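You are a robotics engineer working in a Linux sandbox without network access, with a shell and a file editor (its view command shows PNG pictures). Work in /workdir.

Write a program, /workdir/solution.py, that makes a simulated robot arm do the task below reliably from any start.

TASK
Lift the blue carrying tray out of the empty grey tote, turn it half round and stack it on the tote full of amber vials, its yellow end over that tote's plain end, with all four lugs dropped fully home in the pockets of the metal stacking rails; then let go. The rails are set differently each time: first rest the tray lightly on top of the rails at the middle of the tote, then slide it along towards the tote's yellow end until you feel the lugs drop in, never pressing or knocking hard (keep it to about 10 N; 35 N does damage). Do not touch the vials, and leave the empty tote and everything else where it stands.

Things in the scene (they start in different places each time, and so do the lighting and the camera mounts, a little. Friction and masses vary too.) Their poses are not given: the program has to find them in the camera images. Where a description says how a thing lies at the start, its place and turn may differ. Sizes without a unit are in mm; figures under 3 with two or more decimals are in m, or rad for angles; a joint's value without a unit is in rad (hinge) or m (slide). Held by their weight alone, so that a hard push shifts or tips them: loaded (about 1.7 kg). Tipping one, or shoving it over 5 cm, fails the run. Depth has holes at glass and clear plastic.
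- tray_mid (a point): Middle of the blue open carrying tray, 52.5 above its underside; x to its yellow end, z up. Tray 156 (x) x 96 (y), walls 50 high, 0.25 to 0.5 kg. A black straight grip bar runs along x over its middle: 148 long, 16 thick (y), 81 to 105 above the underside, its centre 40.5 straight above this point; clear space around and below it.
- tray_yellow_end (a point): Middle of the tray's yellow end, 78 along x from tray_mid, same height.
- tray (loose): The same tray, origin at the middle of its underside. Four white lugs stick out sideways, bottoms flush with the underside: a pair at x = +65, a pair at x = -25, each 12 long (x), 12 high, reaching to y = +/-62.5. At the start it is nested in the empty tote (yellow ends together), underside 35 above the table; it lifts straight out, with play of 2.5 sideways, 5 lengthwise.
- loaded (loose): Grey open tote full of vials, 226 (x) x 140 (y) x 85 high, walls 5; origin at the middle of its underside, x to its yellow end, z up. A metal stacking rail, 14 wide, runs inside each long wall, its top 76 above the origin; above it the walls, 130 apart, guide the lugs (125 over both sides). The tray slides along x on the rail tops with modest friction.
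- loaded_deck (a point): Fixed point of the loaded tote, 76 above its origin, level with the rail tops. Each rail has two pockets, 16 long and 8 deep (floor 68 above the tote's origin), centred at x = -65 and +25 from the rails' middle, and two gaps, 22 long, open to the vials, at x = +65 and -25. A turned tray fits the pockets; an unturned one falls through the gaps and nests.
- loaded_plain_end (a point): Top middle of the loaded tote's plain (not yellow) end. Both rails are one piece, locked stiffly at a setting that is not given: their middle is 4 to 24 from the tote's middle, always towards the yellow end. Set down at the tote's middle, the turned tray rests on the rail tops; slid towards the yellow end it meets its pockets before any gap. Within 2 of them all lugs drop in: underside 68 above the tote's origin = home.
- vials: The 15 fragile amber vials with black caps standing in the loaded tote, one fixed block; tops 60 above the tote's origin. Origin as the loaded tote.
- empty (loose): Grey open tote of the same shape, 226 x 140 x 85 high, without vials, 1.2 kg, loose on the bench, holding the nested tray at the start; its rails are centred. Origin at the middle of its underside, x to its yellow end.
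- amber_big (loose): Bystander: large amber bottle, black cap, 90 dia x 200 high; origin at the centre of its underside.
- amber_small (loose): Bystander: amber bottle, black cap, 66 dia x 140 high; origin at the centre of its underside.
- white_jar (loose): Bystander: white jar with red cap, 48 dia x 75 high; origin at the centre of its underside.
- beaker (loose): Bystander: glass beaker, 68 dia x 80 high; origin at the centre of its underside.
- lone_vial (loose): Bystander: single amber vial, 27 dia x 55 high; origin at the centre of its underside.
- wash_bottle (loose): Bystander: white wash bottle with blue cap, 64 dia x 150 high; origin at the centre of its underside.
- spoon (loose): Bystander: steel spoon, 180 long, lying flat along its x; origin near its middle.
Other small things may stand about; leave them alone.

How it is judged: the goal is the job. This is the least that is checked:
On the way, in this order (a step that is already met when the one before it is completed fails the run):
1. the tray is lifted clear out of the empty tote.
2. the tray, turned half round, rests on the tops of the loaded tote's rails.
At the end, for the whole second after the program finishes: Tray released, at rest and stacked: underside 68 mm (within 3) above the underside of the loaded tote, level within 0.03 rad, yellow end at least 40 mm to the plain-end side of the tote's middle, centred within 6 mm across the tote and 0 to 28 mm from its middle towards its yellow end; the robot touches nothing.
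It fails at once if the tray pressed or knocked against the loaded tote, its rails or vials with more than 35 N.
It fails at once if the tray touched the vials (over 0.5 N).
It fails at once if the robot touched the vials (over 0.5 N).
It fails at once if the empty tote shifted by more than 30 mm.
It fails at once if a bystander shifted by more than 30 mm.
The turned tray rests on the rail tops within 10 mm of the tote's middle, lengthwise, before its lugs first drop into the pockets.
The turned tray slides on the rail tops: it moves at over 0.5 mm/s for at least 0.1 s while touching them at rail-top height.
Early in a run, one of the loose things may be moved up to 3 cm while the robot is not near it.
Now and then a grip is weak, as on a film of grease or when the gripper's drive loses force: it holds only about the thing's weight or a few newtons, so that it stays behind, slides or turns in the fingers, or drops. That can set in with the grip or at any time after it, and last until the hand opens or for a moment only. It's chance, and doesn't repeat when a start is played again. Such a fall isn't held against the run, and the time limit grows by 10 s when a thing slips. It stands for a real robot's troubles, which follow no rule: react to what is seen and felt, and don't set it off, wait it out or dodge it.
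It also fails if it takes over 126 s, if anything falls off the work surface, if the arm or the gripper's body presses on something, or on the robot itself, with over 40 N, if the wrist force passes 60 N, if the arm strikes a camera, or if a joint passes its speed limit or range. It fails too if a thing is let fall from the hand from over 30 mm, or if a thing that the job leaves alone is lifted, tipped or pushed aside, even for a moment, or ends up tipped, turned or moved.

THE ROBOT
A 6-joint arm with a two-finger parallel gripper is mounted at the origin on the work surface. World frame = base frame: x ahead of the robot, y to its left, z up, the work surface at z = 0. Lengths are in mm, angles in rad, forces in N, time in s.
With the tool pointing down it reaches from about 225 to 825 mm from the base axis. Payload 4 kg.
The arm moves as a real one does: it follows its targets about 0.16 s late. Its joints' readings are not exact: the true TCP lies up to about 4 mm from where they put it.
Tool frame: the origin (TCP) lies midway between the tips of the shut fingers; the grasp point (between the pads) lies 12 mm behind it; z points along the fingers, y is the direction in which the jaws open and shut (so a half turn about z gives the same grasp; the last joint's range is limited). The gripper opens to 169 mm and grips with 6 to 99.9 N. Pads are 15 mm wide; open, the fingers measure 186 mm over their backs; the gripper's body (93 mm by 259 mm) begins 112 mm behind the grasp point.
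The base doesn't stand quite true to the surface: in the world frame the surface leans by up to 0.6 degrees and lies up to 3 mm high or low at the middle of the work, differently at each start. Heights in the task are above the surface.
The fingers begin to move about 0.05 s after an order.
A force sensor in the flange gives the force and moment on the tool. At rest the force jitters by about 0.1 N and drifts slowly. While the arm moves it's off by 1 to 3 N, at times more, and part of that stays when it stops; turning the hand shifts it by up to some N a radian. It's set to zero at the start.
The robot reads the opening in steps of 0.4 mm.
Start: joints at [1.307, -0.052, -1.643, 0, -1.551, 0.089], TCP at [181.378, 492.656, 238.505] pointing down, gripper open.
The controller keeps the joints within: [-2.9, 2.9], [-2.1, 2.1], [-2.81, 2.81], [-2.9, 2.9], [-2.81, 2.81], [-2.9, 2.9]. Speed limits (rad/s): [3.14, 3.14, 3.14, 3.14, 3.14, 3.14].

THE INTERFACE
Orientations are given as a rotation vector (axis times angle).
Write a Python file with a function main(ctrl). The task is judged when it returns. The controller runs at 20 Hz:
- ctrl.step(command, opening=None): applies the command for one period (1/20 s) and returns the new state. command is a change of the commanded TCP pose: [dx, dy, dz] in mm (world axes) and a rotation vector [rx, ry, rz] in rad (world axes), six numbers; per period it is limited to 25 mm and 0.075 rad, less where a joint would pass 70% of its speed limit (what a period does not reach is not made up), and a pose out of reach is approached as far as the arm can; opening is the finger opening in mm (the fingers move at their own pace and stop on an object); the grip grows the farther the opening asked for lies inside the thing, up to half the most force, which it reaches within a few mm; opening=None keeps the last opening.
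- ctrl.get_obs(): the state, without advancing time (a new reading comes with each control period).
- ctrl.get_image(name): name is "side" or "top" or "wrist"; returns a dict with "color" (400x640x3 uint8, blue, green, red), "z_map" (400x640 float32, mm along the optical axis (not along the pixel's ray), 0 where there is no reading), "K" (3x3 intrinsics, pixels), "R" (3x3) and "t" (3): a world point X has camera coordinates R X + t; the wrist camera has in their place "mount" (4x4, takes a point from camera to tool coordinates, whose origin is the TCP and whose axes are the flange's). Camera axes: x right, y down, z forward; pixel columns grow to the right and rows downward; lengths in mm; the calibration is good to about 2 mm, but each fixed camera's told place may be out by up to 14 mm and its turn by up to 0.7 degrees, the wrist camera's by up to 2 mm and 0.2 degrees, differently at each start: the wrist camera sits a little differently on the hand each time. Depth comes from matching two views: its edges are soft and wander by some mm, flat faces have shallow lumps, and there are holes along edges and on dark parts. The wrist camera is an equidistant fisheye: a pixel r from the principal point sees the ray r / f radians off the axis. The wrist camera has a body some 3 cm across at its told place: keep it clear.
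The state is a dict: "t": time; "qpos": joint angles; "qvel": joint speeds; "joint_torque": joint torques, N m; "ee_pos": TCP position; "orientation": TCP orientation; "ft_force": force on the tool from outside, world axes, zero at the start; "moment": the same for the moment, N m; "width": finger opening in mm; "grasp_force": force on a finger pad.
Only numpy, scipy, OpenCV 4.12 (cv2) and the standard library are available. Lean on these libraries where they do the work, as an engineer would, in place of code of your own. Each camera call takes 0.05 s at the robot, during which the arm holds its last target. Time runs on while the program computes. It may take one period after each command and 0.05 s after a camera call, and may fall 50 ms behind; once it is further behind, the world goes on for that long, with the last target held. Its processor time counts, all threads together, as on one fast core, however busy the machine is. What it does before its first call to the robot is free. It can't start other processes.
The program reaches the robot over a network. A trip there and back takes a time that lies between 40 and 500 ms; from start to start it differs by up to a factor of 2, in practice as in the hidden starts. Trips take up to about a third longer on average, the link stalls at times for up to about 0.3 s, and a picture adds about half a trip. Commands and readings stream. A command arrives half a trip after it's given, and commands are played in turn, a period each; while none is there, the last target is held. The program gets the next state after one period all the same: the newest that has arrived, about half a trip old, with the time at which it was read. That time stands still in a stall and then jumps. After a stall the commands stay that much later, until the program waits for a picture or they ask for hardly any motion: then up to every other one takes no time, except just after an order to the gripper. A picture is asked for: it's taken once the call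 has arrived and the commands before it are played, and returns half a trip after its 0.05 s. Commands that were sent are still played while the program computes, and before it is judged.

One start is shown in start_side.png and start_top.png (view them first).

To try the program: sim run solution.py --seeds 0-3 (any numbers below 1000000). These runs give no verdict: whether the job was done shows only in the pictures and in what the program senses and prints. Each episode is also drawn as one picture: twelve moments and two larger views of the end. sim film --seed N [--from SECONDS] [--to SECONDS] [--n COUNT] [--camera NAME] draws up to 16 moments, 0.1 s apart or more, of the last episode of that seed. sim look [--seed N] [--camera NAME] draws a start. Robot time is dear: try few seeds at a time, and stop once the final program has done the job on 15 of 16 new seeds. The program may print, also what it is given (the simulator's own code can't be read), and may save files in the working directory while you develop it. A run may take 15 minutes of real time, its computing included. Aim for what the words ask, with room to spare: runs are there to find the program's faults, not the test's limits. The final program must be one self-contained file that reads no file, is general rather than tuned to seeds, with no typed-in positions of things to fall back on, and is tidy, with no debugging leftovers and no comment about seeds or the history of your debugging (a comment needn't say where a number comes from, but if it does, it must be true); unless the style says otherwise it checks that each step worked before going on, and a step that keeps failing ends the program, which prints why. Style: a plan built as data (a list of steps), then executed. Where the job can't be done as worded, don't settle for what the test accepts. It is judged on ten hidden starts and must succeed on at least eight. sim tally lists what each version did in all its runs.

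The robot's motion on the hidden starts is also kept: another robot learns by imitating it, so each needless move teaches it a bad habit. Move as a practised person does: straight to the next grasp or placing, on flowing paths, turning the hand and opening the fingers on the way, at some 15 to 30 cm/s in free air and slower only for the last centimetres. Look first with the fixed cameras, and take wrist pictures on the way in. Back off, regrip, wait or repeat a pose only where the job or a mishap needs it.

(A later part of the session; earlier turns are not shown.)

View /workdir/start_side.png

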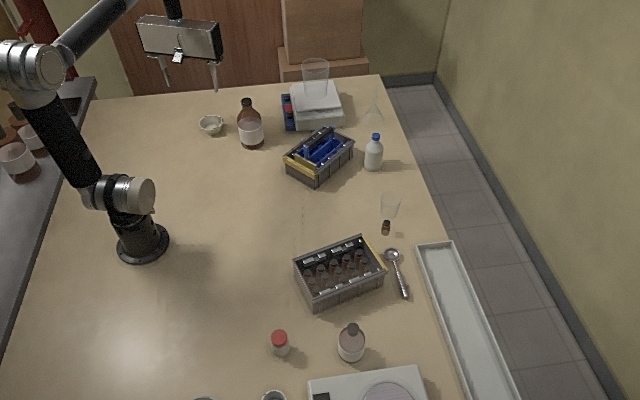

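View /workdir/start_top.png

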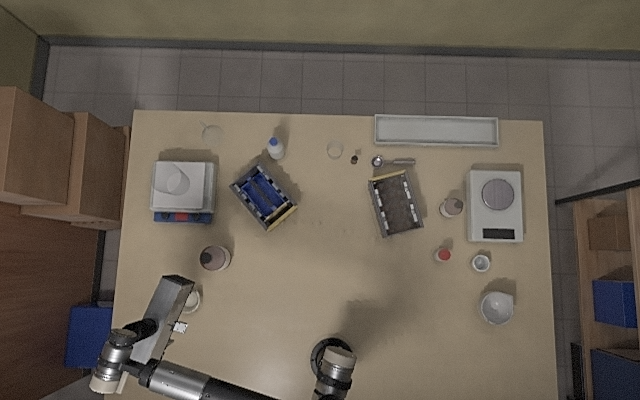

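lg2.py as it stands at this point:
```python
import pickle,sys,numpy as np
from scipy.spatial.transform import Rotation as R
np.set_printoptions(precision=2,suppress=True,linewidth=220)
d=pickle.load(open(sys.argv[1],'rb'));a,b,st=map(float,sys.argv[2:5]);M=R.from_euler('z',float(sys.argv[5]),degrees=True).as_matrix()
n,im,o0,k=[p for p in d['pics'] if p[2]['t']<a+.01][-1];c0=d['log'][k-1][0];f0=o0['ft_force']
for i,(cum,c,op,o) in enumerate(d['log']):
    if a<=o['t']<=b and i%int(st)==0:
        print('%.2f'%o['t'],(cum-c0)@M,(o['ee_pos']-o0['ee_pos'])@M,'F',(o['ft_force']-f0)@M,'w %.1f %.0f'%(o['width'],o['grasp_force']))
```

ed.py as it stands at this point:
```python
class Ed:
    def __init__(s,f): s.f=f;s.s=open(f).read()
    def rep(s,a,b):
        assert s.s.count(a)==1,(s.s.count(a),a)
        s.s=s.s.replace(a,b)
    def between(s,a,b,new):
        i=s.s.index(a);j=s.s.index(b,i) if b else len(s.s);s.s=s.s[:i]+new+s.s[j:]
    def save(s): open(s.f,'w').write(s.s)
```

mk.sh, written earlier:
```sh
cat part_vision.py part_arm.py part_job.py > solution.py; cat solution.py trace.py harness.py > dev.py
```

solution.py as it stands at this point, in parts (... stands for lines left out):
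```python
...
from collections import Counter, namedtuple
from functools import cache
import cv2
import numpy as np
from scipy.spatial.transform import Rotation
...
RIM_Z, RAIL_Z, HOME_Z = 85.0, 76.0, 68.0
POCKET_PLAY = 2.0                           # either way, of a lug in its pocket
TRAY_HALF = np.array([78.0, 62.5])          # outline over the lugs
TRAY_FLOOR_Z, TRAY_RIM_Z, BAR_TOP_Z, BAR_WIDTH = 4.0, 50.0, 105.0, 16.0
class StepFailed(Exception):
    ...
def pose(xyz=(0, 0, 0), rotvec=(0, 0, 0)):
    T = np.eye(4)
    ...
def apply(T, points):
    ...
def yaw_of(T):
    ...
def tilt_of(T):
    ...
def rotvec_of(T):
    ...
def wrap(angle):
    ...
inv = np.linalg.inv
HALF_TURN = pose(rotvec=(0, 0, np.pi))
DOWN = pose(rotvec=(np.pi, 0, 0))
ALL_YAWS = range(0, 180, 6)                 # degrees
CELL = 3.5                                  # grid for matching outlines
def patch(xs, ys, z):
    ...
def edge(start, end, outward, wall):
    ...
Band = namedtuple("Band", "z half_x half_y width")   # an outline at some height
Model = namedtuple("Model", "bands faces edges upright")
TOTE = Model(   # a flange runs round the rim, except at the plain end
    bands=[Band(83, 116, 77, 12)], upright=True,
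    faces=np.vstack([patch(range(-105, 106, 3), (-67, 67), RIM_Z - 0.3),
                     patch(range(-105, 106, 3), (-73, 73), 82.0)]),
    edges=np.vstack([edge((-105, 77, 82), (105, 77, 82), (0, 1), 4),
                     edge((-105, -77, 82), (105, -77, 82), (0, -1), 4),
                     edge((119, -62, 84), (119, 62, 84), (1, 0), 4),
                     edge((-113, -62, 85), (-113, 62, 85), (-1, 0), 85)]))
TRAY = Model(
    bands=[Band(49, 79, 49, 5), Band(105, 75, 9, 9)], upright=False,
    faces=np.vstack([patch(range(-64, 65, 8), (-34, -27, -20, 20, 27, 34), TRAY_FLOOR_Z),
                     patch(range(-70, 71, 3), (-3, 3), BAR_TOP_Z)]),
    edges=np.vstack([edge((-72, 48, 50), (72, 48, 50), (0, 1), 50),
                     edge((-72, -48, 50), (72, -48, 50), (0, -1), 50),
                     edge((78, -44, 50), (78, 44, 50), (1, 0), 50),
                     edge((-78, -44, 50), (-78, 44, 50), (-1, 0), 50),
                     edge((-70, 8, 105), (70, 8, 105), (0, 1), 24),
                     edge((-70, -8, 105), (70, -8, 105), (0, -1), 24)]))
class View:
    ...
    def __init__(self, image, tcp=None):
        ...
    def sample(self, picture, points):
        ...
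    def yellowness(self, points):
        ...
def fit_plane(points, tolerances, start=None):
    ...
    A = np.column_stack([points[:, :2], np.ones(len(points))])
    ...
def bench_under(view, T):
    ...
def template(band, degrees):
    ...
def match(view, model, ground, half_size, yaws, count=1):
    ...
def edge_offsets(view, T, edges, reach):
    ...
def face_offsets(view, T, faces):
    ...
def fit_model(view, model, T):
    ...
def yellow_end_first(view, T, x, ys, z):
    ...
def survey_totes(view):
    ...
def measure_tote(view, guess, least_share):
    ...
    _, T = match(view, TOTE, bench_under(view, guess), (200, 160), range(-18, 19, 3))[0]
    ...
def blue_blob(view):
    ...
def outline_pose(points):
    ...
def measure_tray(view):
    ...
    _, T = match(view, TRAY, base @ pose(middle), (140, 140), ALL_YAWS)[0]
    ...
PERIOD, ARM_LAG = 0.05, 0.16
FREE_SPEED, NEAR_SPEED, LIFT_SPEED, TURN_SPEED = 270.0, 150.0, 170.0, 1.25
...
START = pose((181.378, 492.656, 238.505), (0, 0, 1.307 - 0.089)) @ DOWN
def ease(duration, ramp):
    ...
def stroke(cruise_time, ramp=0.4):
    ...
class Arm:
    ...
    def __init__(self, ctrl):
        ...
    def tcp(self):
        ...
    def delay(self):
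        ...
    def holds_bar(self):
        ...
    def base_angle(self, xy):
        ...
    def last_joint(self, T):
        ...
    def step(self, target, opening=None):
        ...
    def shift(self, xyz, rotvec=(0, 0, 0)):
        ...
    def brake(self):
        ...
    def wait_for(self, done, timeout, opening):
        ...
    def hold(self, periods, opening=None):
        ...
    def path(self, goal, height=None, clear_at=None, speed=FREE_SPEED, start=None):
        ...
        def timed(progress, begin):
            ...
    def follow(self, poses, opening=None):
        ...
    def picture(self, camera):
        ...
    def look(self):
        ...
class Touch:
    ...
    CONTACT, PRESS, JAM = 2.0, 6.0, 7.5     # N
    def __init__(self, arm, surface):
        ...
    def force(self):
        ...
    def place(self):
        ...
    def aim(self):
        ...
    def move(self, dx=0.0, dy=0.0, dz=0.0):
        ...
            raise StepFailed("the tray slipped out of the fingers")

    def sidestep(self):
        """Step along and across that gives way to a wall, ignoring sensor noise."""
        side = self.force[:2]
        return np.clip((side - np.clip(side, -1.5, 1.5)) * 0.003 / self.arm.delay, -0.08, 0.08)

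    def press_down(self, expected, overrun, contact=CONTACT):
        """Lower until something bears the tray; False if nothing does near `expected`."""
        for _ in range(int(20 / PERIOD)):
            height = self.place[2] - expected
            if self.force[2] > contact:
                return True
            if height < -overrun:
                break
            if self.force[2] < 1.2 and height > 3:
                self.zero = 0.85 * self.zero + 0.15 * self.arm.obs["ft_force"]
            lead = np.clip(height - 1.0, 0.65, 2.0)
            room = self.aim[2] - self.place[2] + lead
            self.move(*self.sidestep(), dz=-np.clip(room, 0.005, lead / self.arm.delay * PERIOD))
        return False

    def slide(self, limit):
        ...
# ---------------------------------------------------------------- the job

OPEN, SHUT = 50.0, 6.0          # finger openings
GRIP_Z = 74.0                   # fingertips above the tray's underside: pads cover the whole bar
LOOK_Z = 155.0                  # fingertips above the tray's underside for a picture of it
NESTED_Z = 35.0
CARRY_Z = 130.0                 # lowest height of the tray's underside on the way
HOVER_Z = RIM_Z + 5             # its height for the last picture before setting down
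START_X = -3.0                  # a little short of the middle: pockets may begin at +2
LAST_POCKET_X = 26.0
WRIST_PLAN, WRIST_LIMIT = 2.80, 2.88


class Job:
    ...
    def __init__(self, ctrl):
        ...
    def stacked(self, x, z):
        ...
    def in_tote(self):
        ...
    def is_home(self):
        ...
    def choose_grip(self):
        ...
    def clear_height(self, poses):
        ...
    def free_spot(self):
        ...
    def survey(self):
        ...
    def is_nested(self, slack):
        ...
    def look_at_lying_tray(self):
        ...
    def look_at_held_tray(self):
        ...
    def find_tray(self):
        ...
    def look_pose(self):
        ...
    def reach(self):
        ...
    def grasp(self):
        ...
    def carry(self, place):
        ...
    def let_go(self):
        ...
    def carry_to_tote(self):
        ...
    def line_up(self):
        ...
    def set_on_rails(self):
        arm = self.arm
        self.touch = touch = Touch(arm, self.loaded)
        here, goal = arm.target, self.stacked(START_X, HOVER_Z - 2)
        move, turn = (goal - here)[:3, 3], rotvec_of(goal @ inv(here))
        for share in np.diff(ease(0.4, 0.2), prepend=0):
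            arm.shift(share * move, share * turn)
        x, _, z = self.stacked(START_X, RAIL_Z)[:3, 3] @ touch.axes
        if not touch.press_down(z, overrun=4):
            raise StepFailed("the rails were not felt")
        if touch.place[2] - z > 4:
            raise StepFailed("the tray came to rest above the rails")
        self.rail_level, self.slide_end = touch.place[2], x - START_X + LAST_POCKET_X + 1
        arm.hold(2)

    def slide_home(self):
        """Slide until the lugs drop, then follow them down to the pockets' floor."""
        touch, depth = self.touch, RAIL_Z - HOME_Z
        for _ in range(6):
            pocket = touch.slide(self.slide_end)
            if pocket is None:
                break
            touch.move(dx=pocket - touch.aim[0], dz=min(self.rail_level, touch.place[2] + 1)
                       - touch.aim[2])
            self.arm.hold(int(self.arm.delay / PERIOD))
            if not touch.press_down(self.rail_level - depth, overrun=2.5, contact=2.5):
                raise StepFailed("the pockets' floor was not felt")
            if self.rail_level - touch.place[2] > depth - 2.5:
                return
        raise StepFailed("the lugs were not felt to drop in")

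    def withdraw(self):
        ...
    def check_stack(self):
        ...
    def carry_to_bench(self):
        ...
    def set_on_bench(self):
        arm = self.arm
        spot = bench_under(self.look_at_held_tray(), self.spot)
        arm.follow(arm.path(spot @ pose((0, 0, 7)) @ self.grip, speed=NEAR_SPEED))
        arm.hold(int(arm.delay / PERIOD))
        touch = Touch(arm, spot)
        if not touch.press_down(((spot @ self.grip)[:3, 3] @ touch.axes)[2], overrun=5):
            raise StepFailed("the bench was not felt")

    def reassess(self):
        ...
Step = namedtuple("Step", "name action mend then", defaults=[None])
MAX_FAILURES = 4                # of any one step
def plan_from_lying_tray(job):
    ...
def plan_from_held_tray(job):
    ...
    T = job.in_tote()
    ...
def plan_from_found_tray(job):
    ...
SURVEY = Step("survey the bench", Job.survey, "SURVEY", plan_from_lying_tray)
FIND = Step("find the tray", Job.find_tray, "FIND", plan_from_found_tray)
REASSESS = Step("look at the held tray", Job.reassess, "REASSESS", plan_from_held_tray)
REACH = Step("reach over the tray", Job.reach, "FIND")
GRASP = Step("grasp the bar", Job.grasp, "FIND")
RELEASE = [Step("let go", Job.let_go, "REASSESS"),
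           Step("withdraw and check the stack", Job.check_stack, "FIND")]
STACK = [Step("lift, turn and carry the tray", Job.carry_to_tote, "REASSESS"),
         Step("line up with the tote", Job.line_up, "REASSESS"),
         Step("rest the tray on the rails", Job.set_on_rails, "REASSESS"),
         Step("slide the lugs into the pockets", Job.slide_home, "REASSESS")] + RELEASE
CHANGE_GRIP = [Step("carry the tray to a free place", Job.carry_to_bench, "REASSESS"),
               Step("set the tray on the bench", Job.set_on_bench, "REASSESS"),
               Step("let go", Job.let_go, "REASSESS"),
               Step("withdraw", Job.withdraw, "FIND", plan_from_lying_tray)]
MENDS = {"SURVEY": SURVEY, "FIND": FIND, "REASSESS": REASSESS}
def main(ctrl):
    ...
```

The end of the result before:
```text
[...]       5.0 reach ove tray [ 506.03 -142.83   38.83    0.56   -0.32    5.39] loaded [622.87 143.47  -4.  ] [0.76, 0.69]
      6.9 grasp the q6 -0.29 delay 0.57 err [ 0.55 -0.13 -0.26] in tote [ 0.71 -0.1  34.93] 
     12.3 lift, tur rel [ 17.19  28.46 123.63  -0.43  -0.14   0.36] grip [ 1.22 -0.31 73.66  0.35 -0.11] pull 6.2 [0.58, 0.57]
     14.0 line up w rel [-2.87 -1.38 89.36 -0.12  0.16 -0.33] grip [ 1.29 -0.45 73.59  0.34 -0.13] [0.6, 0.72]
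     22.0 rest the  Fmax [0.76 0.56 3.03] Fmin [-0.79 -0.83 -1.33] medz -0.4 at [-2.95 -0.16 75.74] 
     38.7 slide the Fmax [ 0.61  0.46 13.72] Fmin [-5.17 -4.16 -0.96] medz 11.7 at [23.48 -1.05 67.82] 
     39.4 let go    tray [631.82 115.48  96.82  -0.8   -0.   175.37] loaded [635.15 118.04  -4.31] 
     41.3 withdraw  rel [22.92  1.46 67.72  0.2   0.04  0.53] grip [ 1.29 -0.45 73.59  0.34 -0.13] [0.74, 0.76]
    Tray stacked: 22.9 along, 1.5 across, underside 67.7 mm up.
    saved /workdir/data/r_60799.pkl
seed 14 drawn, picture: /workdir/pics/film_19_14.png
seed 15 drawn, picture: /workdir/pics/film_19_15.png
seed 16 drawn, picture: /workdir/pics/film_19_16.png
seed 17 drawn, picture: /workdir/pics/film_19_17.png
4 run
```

```bash
cd /workdir; sed -i 's/print(.%.2f.%o\[.t.\],(cum-c0)@M/print("%.2f"%o["t"],(cum+np.array([181.378,492.656,238.505])-o0["ee_pos"])@M/' lg2.py; python lg2.py data/r_60799.pkl 14.05 39 6 -4.3;  python lg2.py data/r_53090.pkl 26 36.2 4 -15.8
```

View /workdir/pics/film_19_17.png

```text
14.20 [ 0.07 -0.54 -0.28] [ 0.14  0.08 -0.13] F [ 0.17  0.06 -0.09] w 15.5 50
14.51 [-0.34  1.25 -1.35] [ 0.15 -0.08 -0.17] F [-0.13  0.52 -0.34] w 15.5 50
14.79 [-0.34  1.26 -2.22] [ 0.19 -0.4  -0.28] F [-0.05  0.9  -0.45] w 15.5 50
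15.11 [-0.34  1.27 -2.73] [ 0.02 -0.22 -1.19] F [0.45 0.44 0.21] w 15.5 50
15.35 [-0.34  1.28 -3.59] [-0.18  0.71 -1.79] F [ 0.09  0.39 -0.13] w 15.5 50
15.72 [-0.33  1.29 -4.25] [-0.31  1.26 -2.35] F [-0.07  0.26 -0.7 ] w 15.5 50
16.00 [-0.33  1.3  -4.87] [-0.3   1.31 -3.  ] F [-0.29  0.44  0.28] w 15.5 50
16.27 [-0.33  1.31 -5.51] [-0.29  1.31 -3.57] F [-0.14  0.1   0.22] w 15.5 50
16.57 [-0.33  1.32 -5.98] [-0.26  1.32 -4.  ] F [-0.19  0.71  0.47] w 15.5 50
16.87 [-0.33  1.33 -6.65] [-0.26  1.31 -4.88] F [0.44 0.74 0.16] w 15.5 50
17.22 [-0.32  1.34 -7.58] [-0.34  1.29 -5.88] F [-0.12  0.47  0.13] w 15.5 50
17.45 [-0.32  1.35 -8.19] [-0.32  1.29 -6.3 ] F [-0.    0.58  0.11] w 15.5 50
17.78 [-0.32  1.37 -9.06] [-0.35  1.28 -7.31] F [-0.09  0.68  0.39] w 15.5 50
18.11 [-0.32  1.38 -9.99] [-0.37  1.28 -8.1 ] F [-0.29  0.38  0.61] w 15.5 50
18.43 [ -0.32   1.39 -10.61] [-0.57  1.3  -8.91] F [0.09 0.25 0.56] w 15.5 50
18.71 [ -0.31   1.41 -11.54] [-0.53  1.32 -9.74] F [-0.23  0.58  1.04] w 15.5 50
19.01 [ -0.31   1.42 -12.25] [ -0.37   1.34 -10.37] F [-0.21  0.51  0.76] w 15.5 50
19.32 [ -0.31   1.42 -12.37] [ -0.3    1.34 -11.31] F [-0.42  0.12  0.54] w 15.5 50
19.56 [ -0.31   1.42 -12.49] [ -0.29   1.35 -12.04] F [-0.08  0.2   0.19] w 15.5 50
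19.88 [ -0.31   1.43 -12.79] [ -0.29   1.34 -12.35] F [-0.55  0.23  0.  ] w 15.5 50
20.19 [ -0.31   1.43 -13.04] [ -0.33   1.35 -12.41] F [-0.44  0.26  0.41] w 15.5 50
20.51 [ -0.31   1.44 -13.28] [ -0.28   1.34 -12.74] F [-0.55  0.17 -0.19] w 15.5 50
20.78 [ -0.31   1.44 -13.58] [ -0.29   1.35 -12.99] F [0.09 0.07 0.44] w 15.5 50
21.12 [ -0.31   1.44 -13.8 ] [ -0.29   1.35 -13.19] F [-0.28  0.02  0.22] w 15.5 50
21.43 [ -0.31   1.45 -14.07] [ -0.3    1.34 -13.53] F [ 0.06 -0.2   0.48] w 15.5 50
21.70 [ -0.3    1.45 -14.23] [ -0.28   1.27 -13.59] F [-0.41  0.09  1.61] w 15.5 50
22.02 [ -0.31   1.43 -13.15] [ -0.26   1.27 -13.61] F [-1.44 -0.08  4.14] w 15.5 50
22.31 [ -0.21   1.43 -13.14] [ -0.25   1.28 -13.64] F [-2.06 -0.34  7.14] w 15.5 50
22.61 [  0.42   1.44 -13.62] [ -0.25   1.28 -13.66] F [-1.91 -0.52  8.06] w 15.5 50
22.93 [  1.21   1.44 -13.63] [ -0.25   1.28 -13.65] F [-2.13 -0.95  8.34] w 15.5 50
23.18 [  2.01   1.44 -13.62] [ -0.24   1.28 -13.67] F [-2.66 -0.87 10.12] w 15.5 50
23.46 [  2.8    1.44 -13.58] [ -0.1    1.3  -13.71] F [-4.25 -1.28 13.2 ] w 15.5 50
23.82 [  3.59   1.43 -13.56] [  0.5    1.31 -13.7 ] F [-4.62 -2.1  13.74] w 15.5 50
24.11 [  4.38   1.39 -13.55] [  1.11   1.31 -13.69] F [-3.92 -2.43 12.71] w 15.5 50
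24.43 [  5.18   1.34 -13.59] [  1.92   1.31 -13.66] F [-5.2  -3.51 13.48] w 15.5 50
24.70 [  5.97   1.29 -13.58] [  2.64   1.3  -13.66] F [-4.85 -3.23 13.8 ] w 15.5 50
24.98 [  6.76   1.24 -13.54] [  3.41   1.3  -13.66] F [-4.38 -3.03 12.34] w 15.5 50
25.30 [  7.55   1.21 -13.57] [  4.25   1.29 -13.64] F [-4.56 -2.45 12.97] w 15.5 50
25.59 [  8.35   1.18 -13.57] [  5.05   1.28 -13.65] F [-4.85 -2.36 13.16] w 15.5 50
25.93 [  9.14   1.15 -13.56] [  5.9    1.27 -13.64] F [-5.42 -2.65 12.97] w 15.5 50
26.18 [  9.93   1.11 -13.54] [  6.62   1.26 -13.66] F [-5.04 -2.39 12.86] w 15.5 50
26.52 [ 10.73   1.08 -13.56] [  7.51   1.26 -13.63] F [-4.91 -2.22 12.9 ] w 15.5 50
26.81 [ 11.52   1.05 -13.55] [  8.3    1.26 -13.63] F [-4.5  -2.36 13.24] w 15.5 50
27.12 [ 12.31   1.03 -13.53] [  9.15   1.25 -13.65] F [-3.69 -2.36 11.86] w 15.5 50
27.38 [ 13.1    1.   -13.56] [  9.81   1.24 -13.63] F [-4.77 -2.31 13.14] w 15.5 50
27.68 [ 13.9    0.98 -13.52] [ 10.59   1.23 -13.63] F [-5.01 -2.   12.48] w 15.5 50
27.94 [ 14.69   0.95 -13.54] [ 11.29   1.23 -13.63] F [-4.35 -2.16 12.98] w 15.5 50
28.23 [ 15.48   0.94 -13.53] [ 12.08   1.22 -13.62] F [-5.03 -2.08 12.69] w 15.5 50
28.61 [ 16.28   0.92 -13.51] [ 13.08   1.2  -13.63] F [-5.12 -1.76 12.71] w 15.5 50
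28.88 [ 17.07   0.9  -13.54] [ 13.84   1.2  -13.6 ] F [-4.48 -2.   12.64] w 15.5 50
29.12 [ 17.86   0.88 -13.5 ] [ 14.43   1.18 -13.63] F [-3.73 -2.12 12.39] w 15.5 50
29.48 [ 18.65   0.87 -13.5 ] [ 15.46   1.16 -13.61] F [-3.97 -2.07 12.85] w 15.5 50
29.78 [ 19.45   0.85 -13.51] [ 16.19   1.14 -13.62] F [-4.1  -2.29 12.88] w 15.5 50
30.12 [ 20.24   0.82 -13.51] [ 16.85   1.11 -13.61] F [-4.52 -2.28 12.97] w 15.5 50
30.39 [ 21.03   0.8  -13.51] [ 17.56   1.08 -13.61] F [-4.8  -1.93 12.69] w 15.5 50
30.72 [ 21.82   0.77 -13.5 ] [ 18.4    1.04 -13.6 ] F [-4.5  -2.25 12.74] w 15.5 50
31.00 [ 22.62   0.75 -13.5 ] [ 19.11   1.01 -13.6 ] F [-4.3  -2.2  12.36] w 15.5 50
31.31 [ 23.41   0.72 -13.51] [ 19.9    0.98 -13.6 ] F [-4.76 -2.32 12.36] w 15.5 50
31.54 [ 24.2    0.68 -13.52] [ 20.51   0.96 -13.62] F [-5.04 -2.22 12.55] w 15.5 50
31.89 [ 25.     0.65 -13.57] [ 21.41   0.9  -13.66] F [-4.8  -2.82 12.28] w 15.5 50
32.21 [ 25.79   0.61 -13.67] [ 22.19   0.62 -13.92] F [-4.16 -3.77 11.27] w 15.5 50
32.47 [ 26.58   0.55 -13.9 ] [ 22.75   0.49 -14.  ] F [-4.38 -3.68 11.98] w 15.5 50
32.74 [ 27.38   0.5  -14.01] [ 23.51   0.51 -14.12] F [-4.71 -3.52 11.52] w 15.5 50
33.12 [ 28.17   0.45 -14.23] [ 24.85   1.06 -15.66] F [-0.19  0.68 -0.63] w 15.5 50
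33.37 [ 26.1    0.45 -14.67] [ 25.8    1.38 -15.96] F [-0.09 -0.08  0.26] w 15.5 50
33.69 [ 26.1    0.45 -14.67] [ 26.95   1.3  -14.51] F [-0.93  0.3  -0.51] w 15.5 50
33.99 [ 26.1    0.47 -15.44] [ 27.17   1.17 -14.45] F [-1.42  0.71 -0.05] w 15.5 50
34.26 [ 26.1    0.48 -16.38] [ 26.62   0.83 -14.85] F [-0.44  0.36 -0.26] w 15.5 50
34.62 [ 26.1    0.49 -17.09] [ 26.17   0.6  -15.33] F [ 0.14  0.6  -0.58] w 15.5 50
34.91 [ 26.11   0.5  -17.86] [ 26.1    0.58 -16.01] F [-0.07  0.05 -0.12] w 15.5 50
35.22 [ 26.11   0.51 -18.52] [ 26.16   0.43 -16.62] F [-0.21  0.37  0.32] w 15.5 50
35.50 [ 26.11   0.52 -19.08] [ 26.2    0.4  -17.17] F [-0.37  0.82  0.24] w 15.5 50
35.79 [ 26.11   0.53 -19.62] [ 26.22   0.4  -17.69] F [-0.09  0.43  0.37] w 15.5 50
36.12 [ 26.11   0.54 -20.06] [ 26.22   0.4  -18.34] F [-0.12  0.5   0.08] w 15.5 50
36.42 [ 26.11   0.55 -20.54] [ 26.14   0.37 -19.52] F [-0.15  0.68  0.48] w 15.5 50
36.71 [ 26.11   0.55 -20.57] [ 26.16   0.38 -19.95] F [-0.21  0.51  0.17] w 15.5 50
37.01 [ 26.11   0.55 -20.85] [ 26.14   0.37 -20.53] F [-0.58  0.59  0.55] w 15.5 50
37.30 [ 26.11   0.56 -21.15] [ 26.12   0.52 -20.57] F [-0.51  0.92  0.19] w 15.5 50
37.62 [ 26.12   0.56 -21.36] [ 26.11   0.57 -20.76] F [-0.39  0.86  0.45] w 15.5 50
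37.88 [ 26.12   0.56 -21.66] [ 26.1    0.57 -21.1 ] F [-0.38  0.74  0.24] w 15.5 50
38.15 [ 26.12   0.57 -21.91] [ 26.11   0.58 -21.3 ] F [-0.11  0.79  0.41] w 15.5 50
38.51 [ 26.12   0.57 -22.09] [ 26.16   0.52 -21.45] F [-0.56  0.68  1.45] w 15.5 50
38.79 [ 26.12   0.57 -22.12] [ 26.17   0.52 -21.47] F [-1.36  0.75  3.54] w 15.5 50
26.10 [ 13.25  -0.58 -12.65] [ 11.26  -0.63 -12.67] F [-2.15  0.06  7.82] w 15.5 50
26.35 [ 13.83  -0.58 -12.65] [ 11.98  -0.64 -12.67] F [-1.99  0.31  7.51] w 15.5 50
26.56 [ 14.41  -0.58 -12.65] [ 12.59  -0.64 -12.68] F [-1.73  0.26  7.82] w 15.5 50
26.75 [ 14.99  -0.58 -12.65] [ 13.15  -0.64 -12.67] F [-1.6   0.1   7.44] w 15.5 50
26.94 [ 15.57  -0.58 -12.65] [ 13.71  -0.64 -12.67] F [-1.36 -0.05  7.56] w 15.5 50
27.15 [ 16.15  -0.58 -12.65] [ 14.31  -0.64 -12.67] F [-1.69  0.04  7.5 ] w 15.5 50
27.27 [ 16.72  -0.58 -12.64] [ 14.65  -0.64 -12.67] F [-1.86  0.07  7.41] w 15.5 50
27.54 [ 17.3   -0.58 -12.65] [ 15.43  -0.65 -12.67] F [-1.77  0.4   7.59] w 15.5 50
27.69 [ 17.88  -0.58 -12.64] [ 15.83  -0.64 -12.67] F [-2.13  0.38  7.41] w 15.5 50
27.87 [ 18.46  -0.58 -12.64] [ 16.33  -0.61 -12.67] F [-1.95  0.01  7.48] w 15.5 50
28.16 [ 19.04  -0.58 -12.65] [ 17.16  -0.58 -12.66] F [-2.    0.15  7.4 ] w 15.5 50
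28.35 [ 19.62  -0.58 -12.64] [ 17.71  -0.57 -12.66] F [-1.49  0.14  7.47] w 15.5 50
28.53 [ 20.19  -0.58 -12.65] [ 18.24  -0.58 -12.66] F [-1.8  -0.06  7.29] w 15.5 50
28.76 [ 20.77  -0.58 -12.65] [ 18.89  -0.58 -12.67] F [-1.88 -0.29  7.26] w 15.5 50
28.95 [ 21.35  -0.58 -12.67] [ 19.44  -0.59 -12.68] F [-1.74  0.18  7.35] w 15.5 50
29.15 [ 21.93  -0.58 -12.67] [ 20.02  -0.6  -12.69] F [-2.08 -0.14  7.06] w 15.5 50
29.36 [ 22.51  -0.58 -12.7 ] [ 20.63  -0.61 -12.71] F [-1.84  0.06  6.42] w 15.5 50
29.56 [ 23.09  -0.58 -12.72] [ 21.18  -0.61 -12.74] F [-1.76  0.04  6.4 ] w 15.5 50
29.75 [ 23.67  -0.58 -12.78] [ 21.73  -0.61 -12.8 ] F [-1.49 -0.29  6.56] w 15.5 50
29.87 [ 24.24  -0.58 -13.02] [ 22.13  -0.57 -12.98] F [-0.84  0.8   3.66] w 15.5 50
30.15 [ 24.34  -0.58 -12.56] [ 22.95  -0.69 -14.18] F [ 0.12  0.53 -0.31] w 15.5 50
30.33 [ 24.34  -0.58 -12.56] [ 23.09  -0.97 -13.82] F [0.06 0.31 0.18] w 15.5 50
30.48 [ 24.34  -0.58 -12.56] [ 23.56  -0.84 -13.26] F [-0.02  0.26 -0.18] w 15.5 50
30.73 [ 24.34  -0.58 -12.73] [ 24.22  -0.74 -13.18] F [-0.68  0.08  0.07] w 15.5 50
30.95 [ 24.34  -0.57 -13.41] [ 24.38  -0.6  -12.94] F [-0.28  0.03  0.06] w 15.5 50
31.11 [ 24.34  -0.57 -14.09] [ 24.39  -0.61 -12.93] F [-0.23  0.25  0.01] w 15.5 50
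31.32 [ 24.34  -0.56 -14.77] [ 24.39  -0.6  -12.92] F [-0.29  0.03 -0.18] w 15.5 50
31.53 [ 24.34  -0.55 -14.94] [ 24.39  -0.6  -12.93] F [-0.2   0.16  0.07] w 15.5 50
31.67 [ 24.34  -0.55 -14.96] [ 24.43  -0.58 -12.93] F [-0.54  0.22 -0.21] w 15.5 50
31.91 [ 24.34  -0.55 -15.04] [ 25.07  -0.11 -13.35] F [-0.12  0.06  0.21] w 15.5 50
32.13 [ 24.34  -0.55 -15.72] [ 24.58  -0.47 -14.34] F [ 0.41  0.35 -0.02] w 15.5 50
32.36 [ 24.34  -0.54 -16.4 ] [ 24.44  -0.57 -14.65] F [-0.03  0.12  0.18] w 15.5 50
32.53 [ 24.35  -0.53 -16.74] [ 24.42  -0.59 -14.82] F [ 0.31  0.31 -0.02] w 15.5 50
32.77 [ 24.35  -0.53 -17.17] [ 24.41  -0.59 -15.57] F [0.02 0.41 0.2 ] w 15.5 50
32.95 [ 24.35  -0.52 -17.85] [ 24.38  -0.61 -16.34] F [0.19 0.27 0.12] w 15.5 50
33.08 [ 24.35  -0.51 -18.54] [ 24.38  -0.62 -16.65] F [-0.06  0.4   0.14] w 15.5 50
33.34 [ 24.35  -0.51 -19.02] [ 24.4   -0.6  -17.17] F [-0.11  0.73  0.19] w 15.5 50
33.57 [ 24.35  -0.5  -19.56] [ 24.39  -0.61 -17.93] F [0.22 0.42 0.59] w 15.5 50
33.75 [ 24.35  -0.5  -19.58] [ 24.39  -0.61 -18.52] F [-0.2  -0.12  0.12] w 15.5 50
33.92 [ 24.35  -0.5  -19.6 ] [ 24.41  -0.59 -18.82] F [ 0.01 -0.12  0.24] w 15.5 50
34.12 [ 24.35  -0.5  -19.75] [ 24.39  -0.61 -19.48] F [ 0.13 -0.21  0.37] w 15.5 50
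34.26 [ 24.35  -0.49 -19.98] [ 24.34  -0.51 -19.57] F [-0.5  -0.32  0.85] w 15.5 50
34.52 [ 24.35  -0.49 -20.2 ] [ 24.32  -0.45 -19.59] F [-0.1   0.07  0.42] w 15.5 50
34.68 [ 24.35  -0.49 -20.27] [ 24.31  -0.44 -19.65] F [-0.08 -0.25  0.53] w 15.5 50
34.96 [ 24.35  -0.49 -20.46] [ 24.31  -0.44 -19.96] F [0.09 0.16 0.34] w 15.5 50
35.15 [ 24.35  -0.49 -20.68] [ 24.3   -0.45 -20.22] F [0.05 0.19 0.15] w 15.5 50
35.33 [ 24.35  -0.48 -20.91] [ 24.31  -0.44 -20.29] F [-0.53 -0.02  0.48] w 15.5 50
35.50 [ 24.35  -0.48 -21.01] [ 24.32  -0.44 -20.4 ] F [-0.52 -0.    0.41] w 15.5 50
35.77 [ 24.35  -0.48 -21.16] [ 24.36  -0.4  -20.52] F [-0.1  -0.12  1.75] w 15.5 50
35.94 [ 24.35  -0.48 -21.19] [ 24.39  -0.38 -20.55] F [-0.39 -0.1   2.75] w 15.5 50
36.16 [ 24.35  -0.48 -21.2 ] [ 24.42  -0.36 -20.58] F [-1.18  0.16  4.04] w 15.5 50
36.20 [ 24.35  -0.48 -21.2 ] [ 24.43  -0.36 -20.58] F [-1.09  0.07  4.53] w 15.5 50
```

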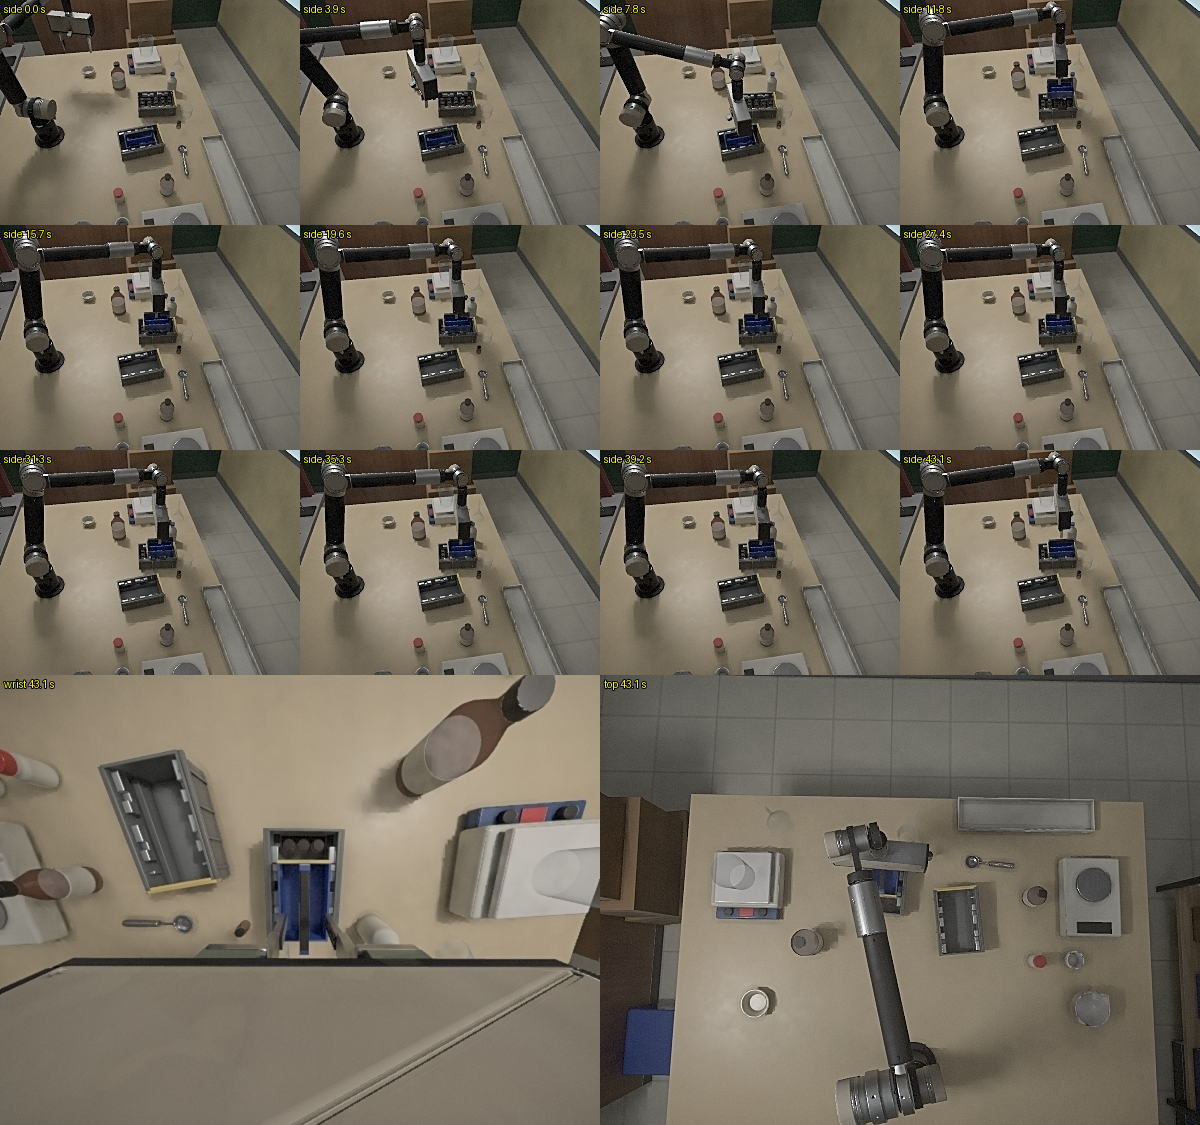

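```bash
cd /workdir; python - <<'E'
from ed import Ed
e=Ed('part_arm.py')
e.between("    def press_down","    def slide",'''    def press_down(self, expected, doubt, clear_below=np.inf):
        """Lower until something bears the tray; False if nothing does near `expected`.

        Careful above the level `clear_below`, where the lugs may still meet an edge, brisk
        below it, and lightest from `doubt` above the expected level.
        """
        speed = 0.0
        for _ in range(int(20 / PERIOD)):
            z = self.place[2]
            if self.force[2] > self.CONTACT:
                return True
            if z < expected - doubt - 2:
                break
            if self.force[2] < 1.2 and z > expected + doubt + 1:
                self.zero = 0.85 * self.zero + 0.15 * self.arm.obs["ft_force"]
            lead = np.clip(z - expected - doubt, 0.6, 2.2 if z > clear_below else 8.0)
            speed = min(speed + 2.0, lead / self.arm.delay)
            room = self.aim[2] - z + lead
            self.move(*self.sidestep(), dz=-np.clip(room, 0.005, max(speed * PERIOD, 0.005)))
        return False

''')
e.save()
e=Ed('part_job.py')
e.rep("touch.press_down(z, overrun=4)","touch.press_down(z, doubt=1.0, clear_below=z + RIM_Z - RAIL_Z - 1.5)")
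e.rep("touch.press_down(self.rail_level - depth, overrun=2.5, contact=2.5)","touch.press_down(self.rail_level - depth, doubt=0.6,\n                                    clear_below=self.rail_level - 1.5)")
e.rep("@ touch.axes)[2], overrun=5)","@ touch.axes)[2], doubt=2.0)")
e.rep("HOVER_Z = RIM_Z + 5 ","HOVER_Z = RIM_Z + 4 ")
e.save()
E
cat > exp.py <<'E'
def main(ctrl):
    job=Job(ctrl);arm=job.arm
    job.survey();job.choose_grip();job.reach();job.grasp();job.carry_to_tote();job.line_up()
    np.set_printoptions(linewidth=250,precision=1)
    for up,n_up,n_wait in ((1.0,10,3),(1.0,18,3),(1.6,10,3),(.5,26,3),(1.0,14,8),(.3,30,0)):
        arm.follow(arm.path(job.stacked(-6,84),speed=20));arm.hold(10)
        t=Touch(arm,job.loaded);z=(job.stacked(-6,76)[:3,3]@t.axes)[2];t0=arm.obs['t']
        t.press_down(z,1.0);x0,_,lev=t.place;rows=[];print('touch after',arm.obs['t']-t0,lev-z)
        for n in range(72):
            F=t.force[2];zz=min(t.place[2],lev)
            t.move(.185*min(1,max(0,n-n_wait)/8),0,zz+.015*(F-6)+(up if n<n_up else 0)-t.aim[2]);rows.append([t.place[0]-x0,t.place[2]-lev,t.force[2]])
        print('slide',up,n_up,n_wait);print(np.array(rows[::3]).T)
        arm.follow(arm.path(pose((0,0,6))@arm.target,speed=20))
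E
sh mk.sh; (sed '/^def main/,$d' solution.py; cat exp.py harness.py) > probe3.py; sim run probe3.py --seeds 17
```

```text
seed 17: ran (66.58 s, 0.43 s of it while the program computed)
  peaks (forces smoothed over 0.04 s; joint_speed as a share of its limit): {'wrist_N': 15.94, 'joint_speed': 0.34}
  printed:
    touch after 4.058299999999999 -0.2305744733077404
    slide 1.0 10 3
    [[ 0.   0.   0.   0.   0.   0.  -0.  -0.  -0.   0.1  0.6  1.3  1.8  2.4  2.9  3.5  4.1  4.9  5.6  6.3  6.7  7.2  8.2  8.9]
     [-0.  -0.  -0.  -0.  -0.  -0.  -0.  -0.  -0.  -0.  -0.  -0.  -0.  -0.  -0.  -0.  -0.  -0.  -0.  -0.  -0.  -0.  -0.  -0. ]
     [ 3.   3.5  4.9  6.1  6.8  6.6  5.8  4.8  5.4  7.1  7.8  7.7  7.4  7.4  7.2  6.9  8.   7.7  7.6  5.7  7.6  6.1  7.3  7.4]]
    touch after 0.8332999999999977 7.763746951893779
    slide 1.0 18 3
    [[ 0.1  0.  -0.1 -0.1 -0.1 -0.  -0.1 -1.1 -1.7  0.1  1.3  2.1  2.5  3.3  3.5  5.1  5.3  5.7  5.6  6.   6.9  7.9  8.4  8.6]
     [-0.2 -0.9 -1.3 -1.9 -1.6 -0.5 -0.1 -0.7 -1.8 -0.6  0.2 -0.2 -0.4 -1.8 -1.6 -0.2 -0.3 -0.5 -1.7 -1.8 -1.1 -0.5 -0.4 -1.6]
     [ 4.7  8.8 11.6 15.5 10.3  4.7  1.3 -2.3 -2.6 -2.  -2.  -2.1 -2.1 -2.5 -2.3 -2.7 -2.2 -2.5 -2.  -2.3 -2.3 -2.4 -2.  -1.9]]
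    touch after 4.041699999999999 -0.22771471172498536
    slide 1.6 10 3
    [[ 0.   0.   0.   0.   0.  -0.  -0.  -0.  -0.  -0.   0.5  1.4  2.   3.3  3.8  4.6  5.2  5.8  6.4  6.8  7.8  8.1  8.7  9. ]
     [-0.  -0.  -0.  -0.  -0.  -0.  -0.  -0.  -0.  -0.   0.   0.   0.  -0.  -0.  -0.  -0.  -0.  -0.  -0.  -0.  -0.  -0.  -0. ]
     [ 2.7  3.8  4.9  6.5  6.6  6.2  3.8  2.4  3.6  3.7  4.2  4.3  4.3  4.5  4.3  4.4  4.1  4.2  4.4  4.5  4.6  4.7  4.6  4.9]]
    touch after 0.7915999999999954 7.866060592312323
    slide 0.5 26 3
    [[ 0.1 -0.  -0.2 -0.1 -0.3 -2.2 -1.2 -0.6 -0.2  1.4  1.9  2.   2.6  3.2  3.3  3.9  5.   6.   6.3  6.4  6.5  7.2  8.2  9.4]
     [-0.2 -0.8 -1.  -1.7 -5.1 -3.  -1.4 -0.7 -0.5 -2.6 -3.3 -2.1 -1.  -0.5 -1.8 -2.5 -2.9 -1.5 -0.9 -1.6 -2.4 -3.1 -2.4 -1.4]
     [ 3.9  7.4  9.3 13.7 -2.4 -1.4 -2.1 -2.4 -2.2 -2.4 -2.3 -2.6 -2.2 -2.  -2.2 -2.5 -2.2 -2.  -2.1 -1.8 -1.9 -2.3 -2.2 -2.3]]
    touch after 4.116700000000002 -0.22780405453400476
    slide 1.0 14 8
    [[ 0.   0.   0.   0.   0.   0.  -0.  -0.  -0.  -0.  -0.   0.4  1.   1.5  2.1  3.   3.9  4.6  4.9  5.5  6.3  6.8  6.8  8.2]
     [-0.  -0.  -0.  -0.  -0.1 -0.  -0.  -0.  -0.  -0.  -0.  -0.  -0.  -0.  -0.  -0.  -0.  -0.  -0.  -0.  -0.  -0.  -0.  -0. ]
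     [ 2.7  4.3  5.1  6.3  6.7  7.   6.2  4.9  3.2  4.5  4.2  5.2  5.5  5.8  5.7  5.4  5.5  5.6  5.6  5.8  6.5  5.6  5.6  5.6]]
    touch after 0.8500000000000014 7.680535893308019
    slide 0.3 30 0
    [[ 0.1 -0.  -0.2 -0.2 -0.2 -0.2  0.1  0.2  0.4  0.6  1.   1.8  2.2  2.8  3.8  4.6  5.6  6.6  7.1  7.1  7.2  8.3  8.9  9.4]
     [-0.1 -0.8 -1.1 -1.8 -1.4 -0.9 -0.4 -0.3 -0.4 -0.2 -0.1 -0.  -0.1 -0.1 -1.7 -1.7 -0.8 -0.3 -0.3 -1.4 -2.  -1.2 -0.6 -0.4]
     [ 4.   9.2 11.  15.5 10.4  9.   5.   4.2  5.8  4.4  4.8  4.5  5.2  4.2 -3.3 -2.6 -3.  -2.8 -2.9 -2.6 -3.  -3.  -2.6 -3. ]]
    saved /workdir/data/r_60799.pkl
seed 17 drawn, picture: /workdir/pics/film_20_17.png
1 run
```

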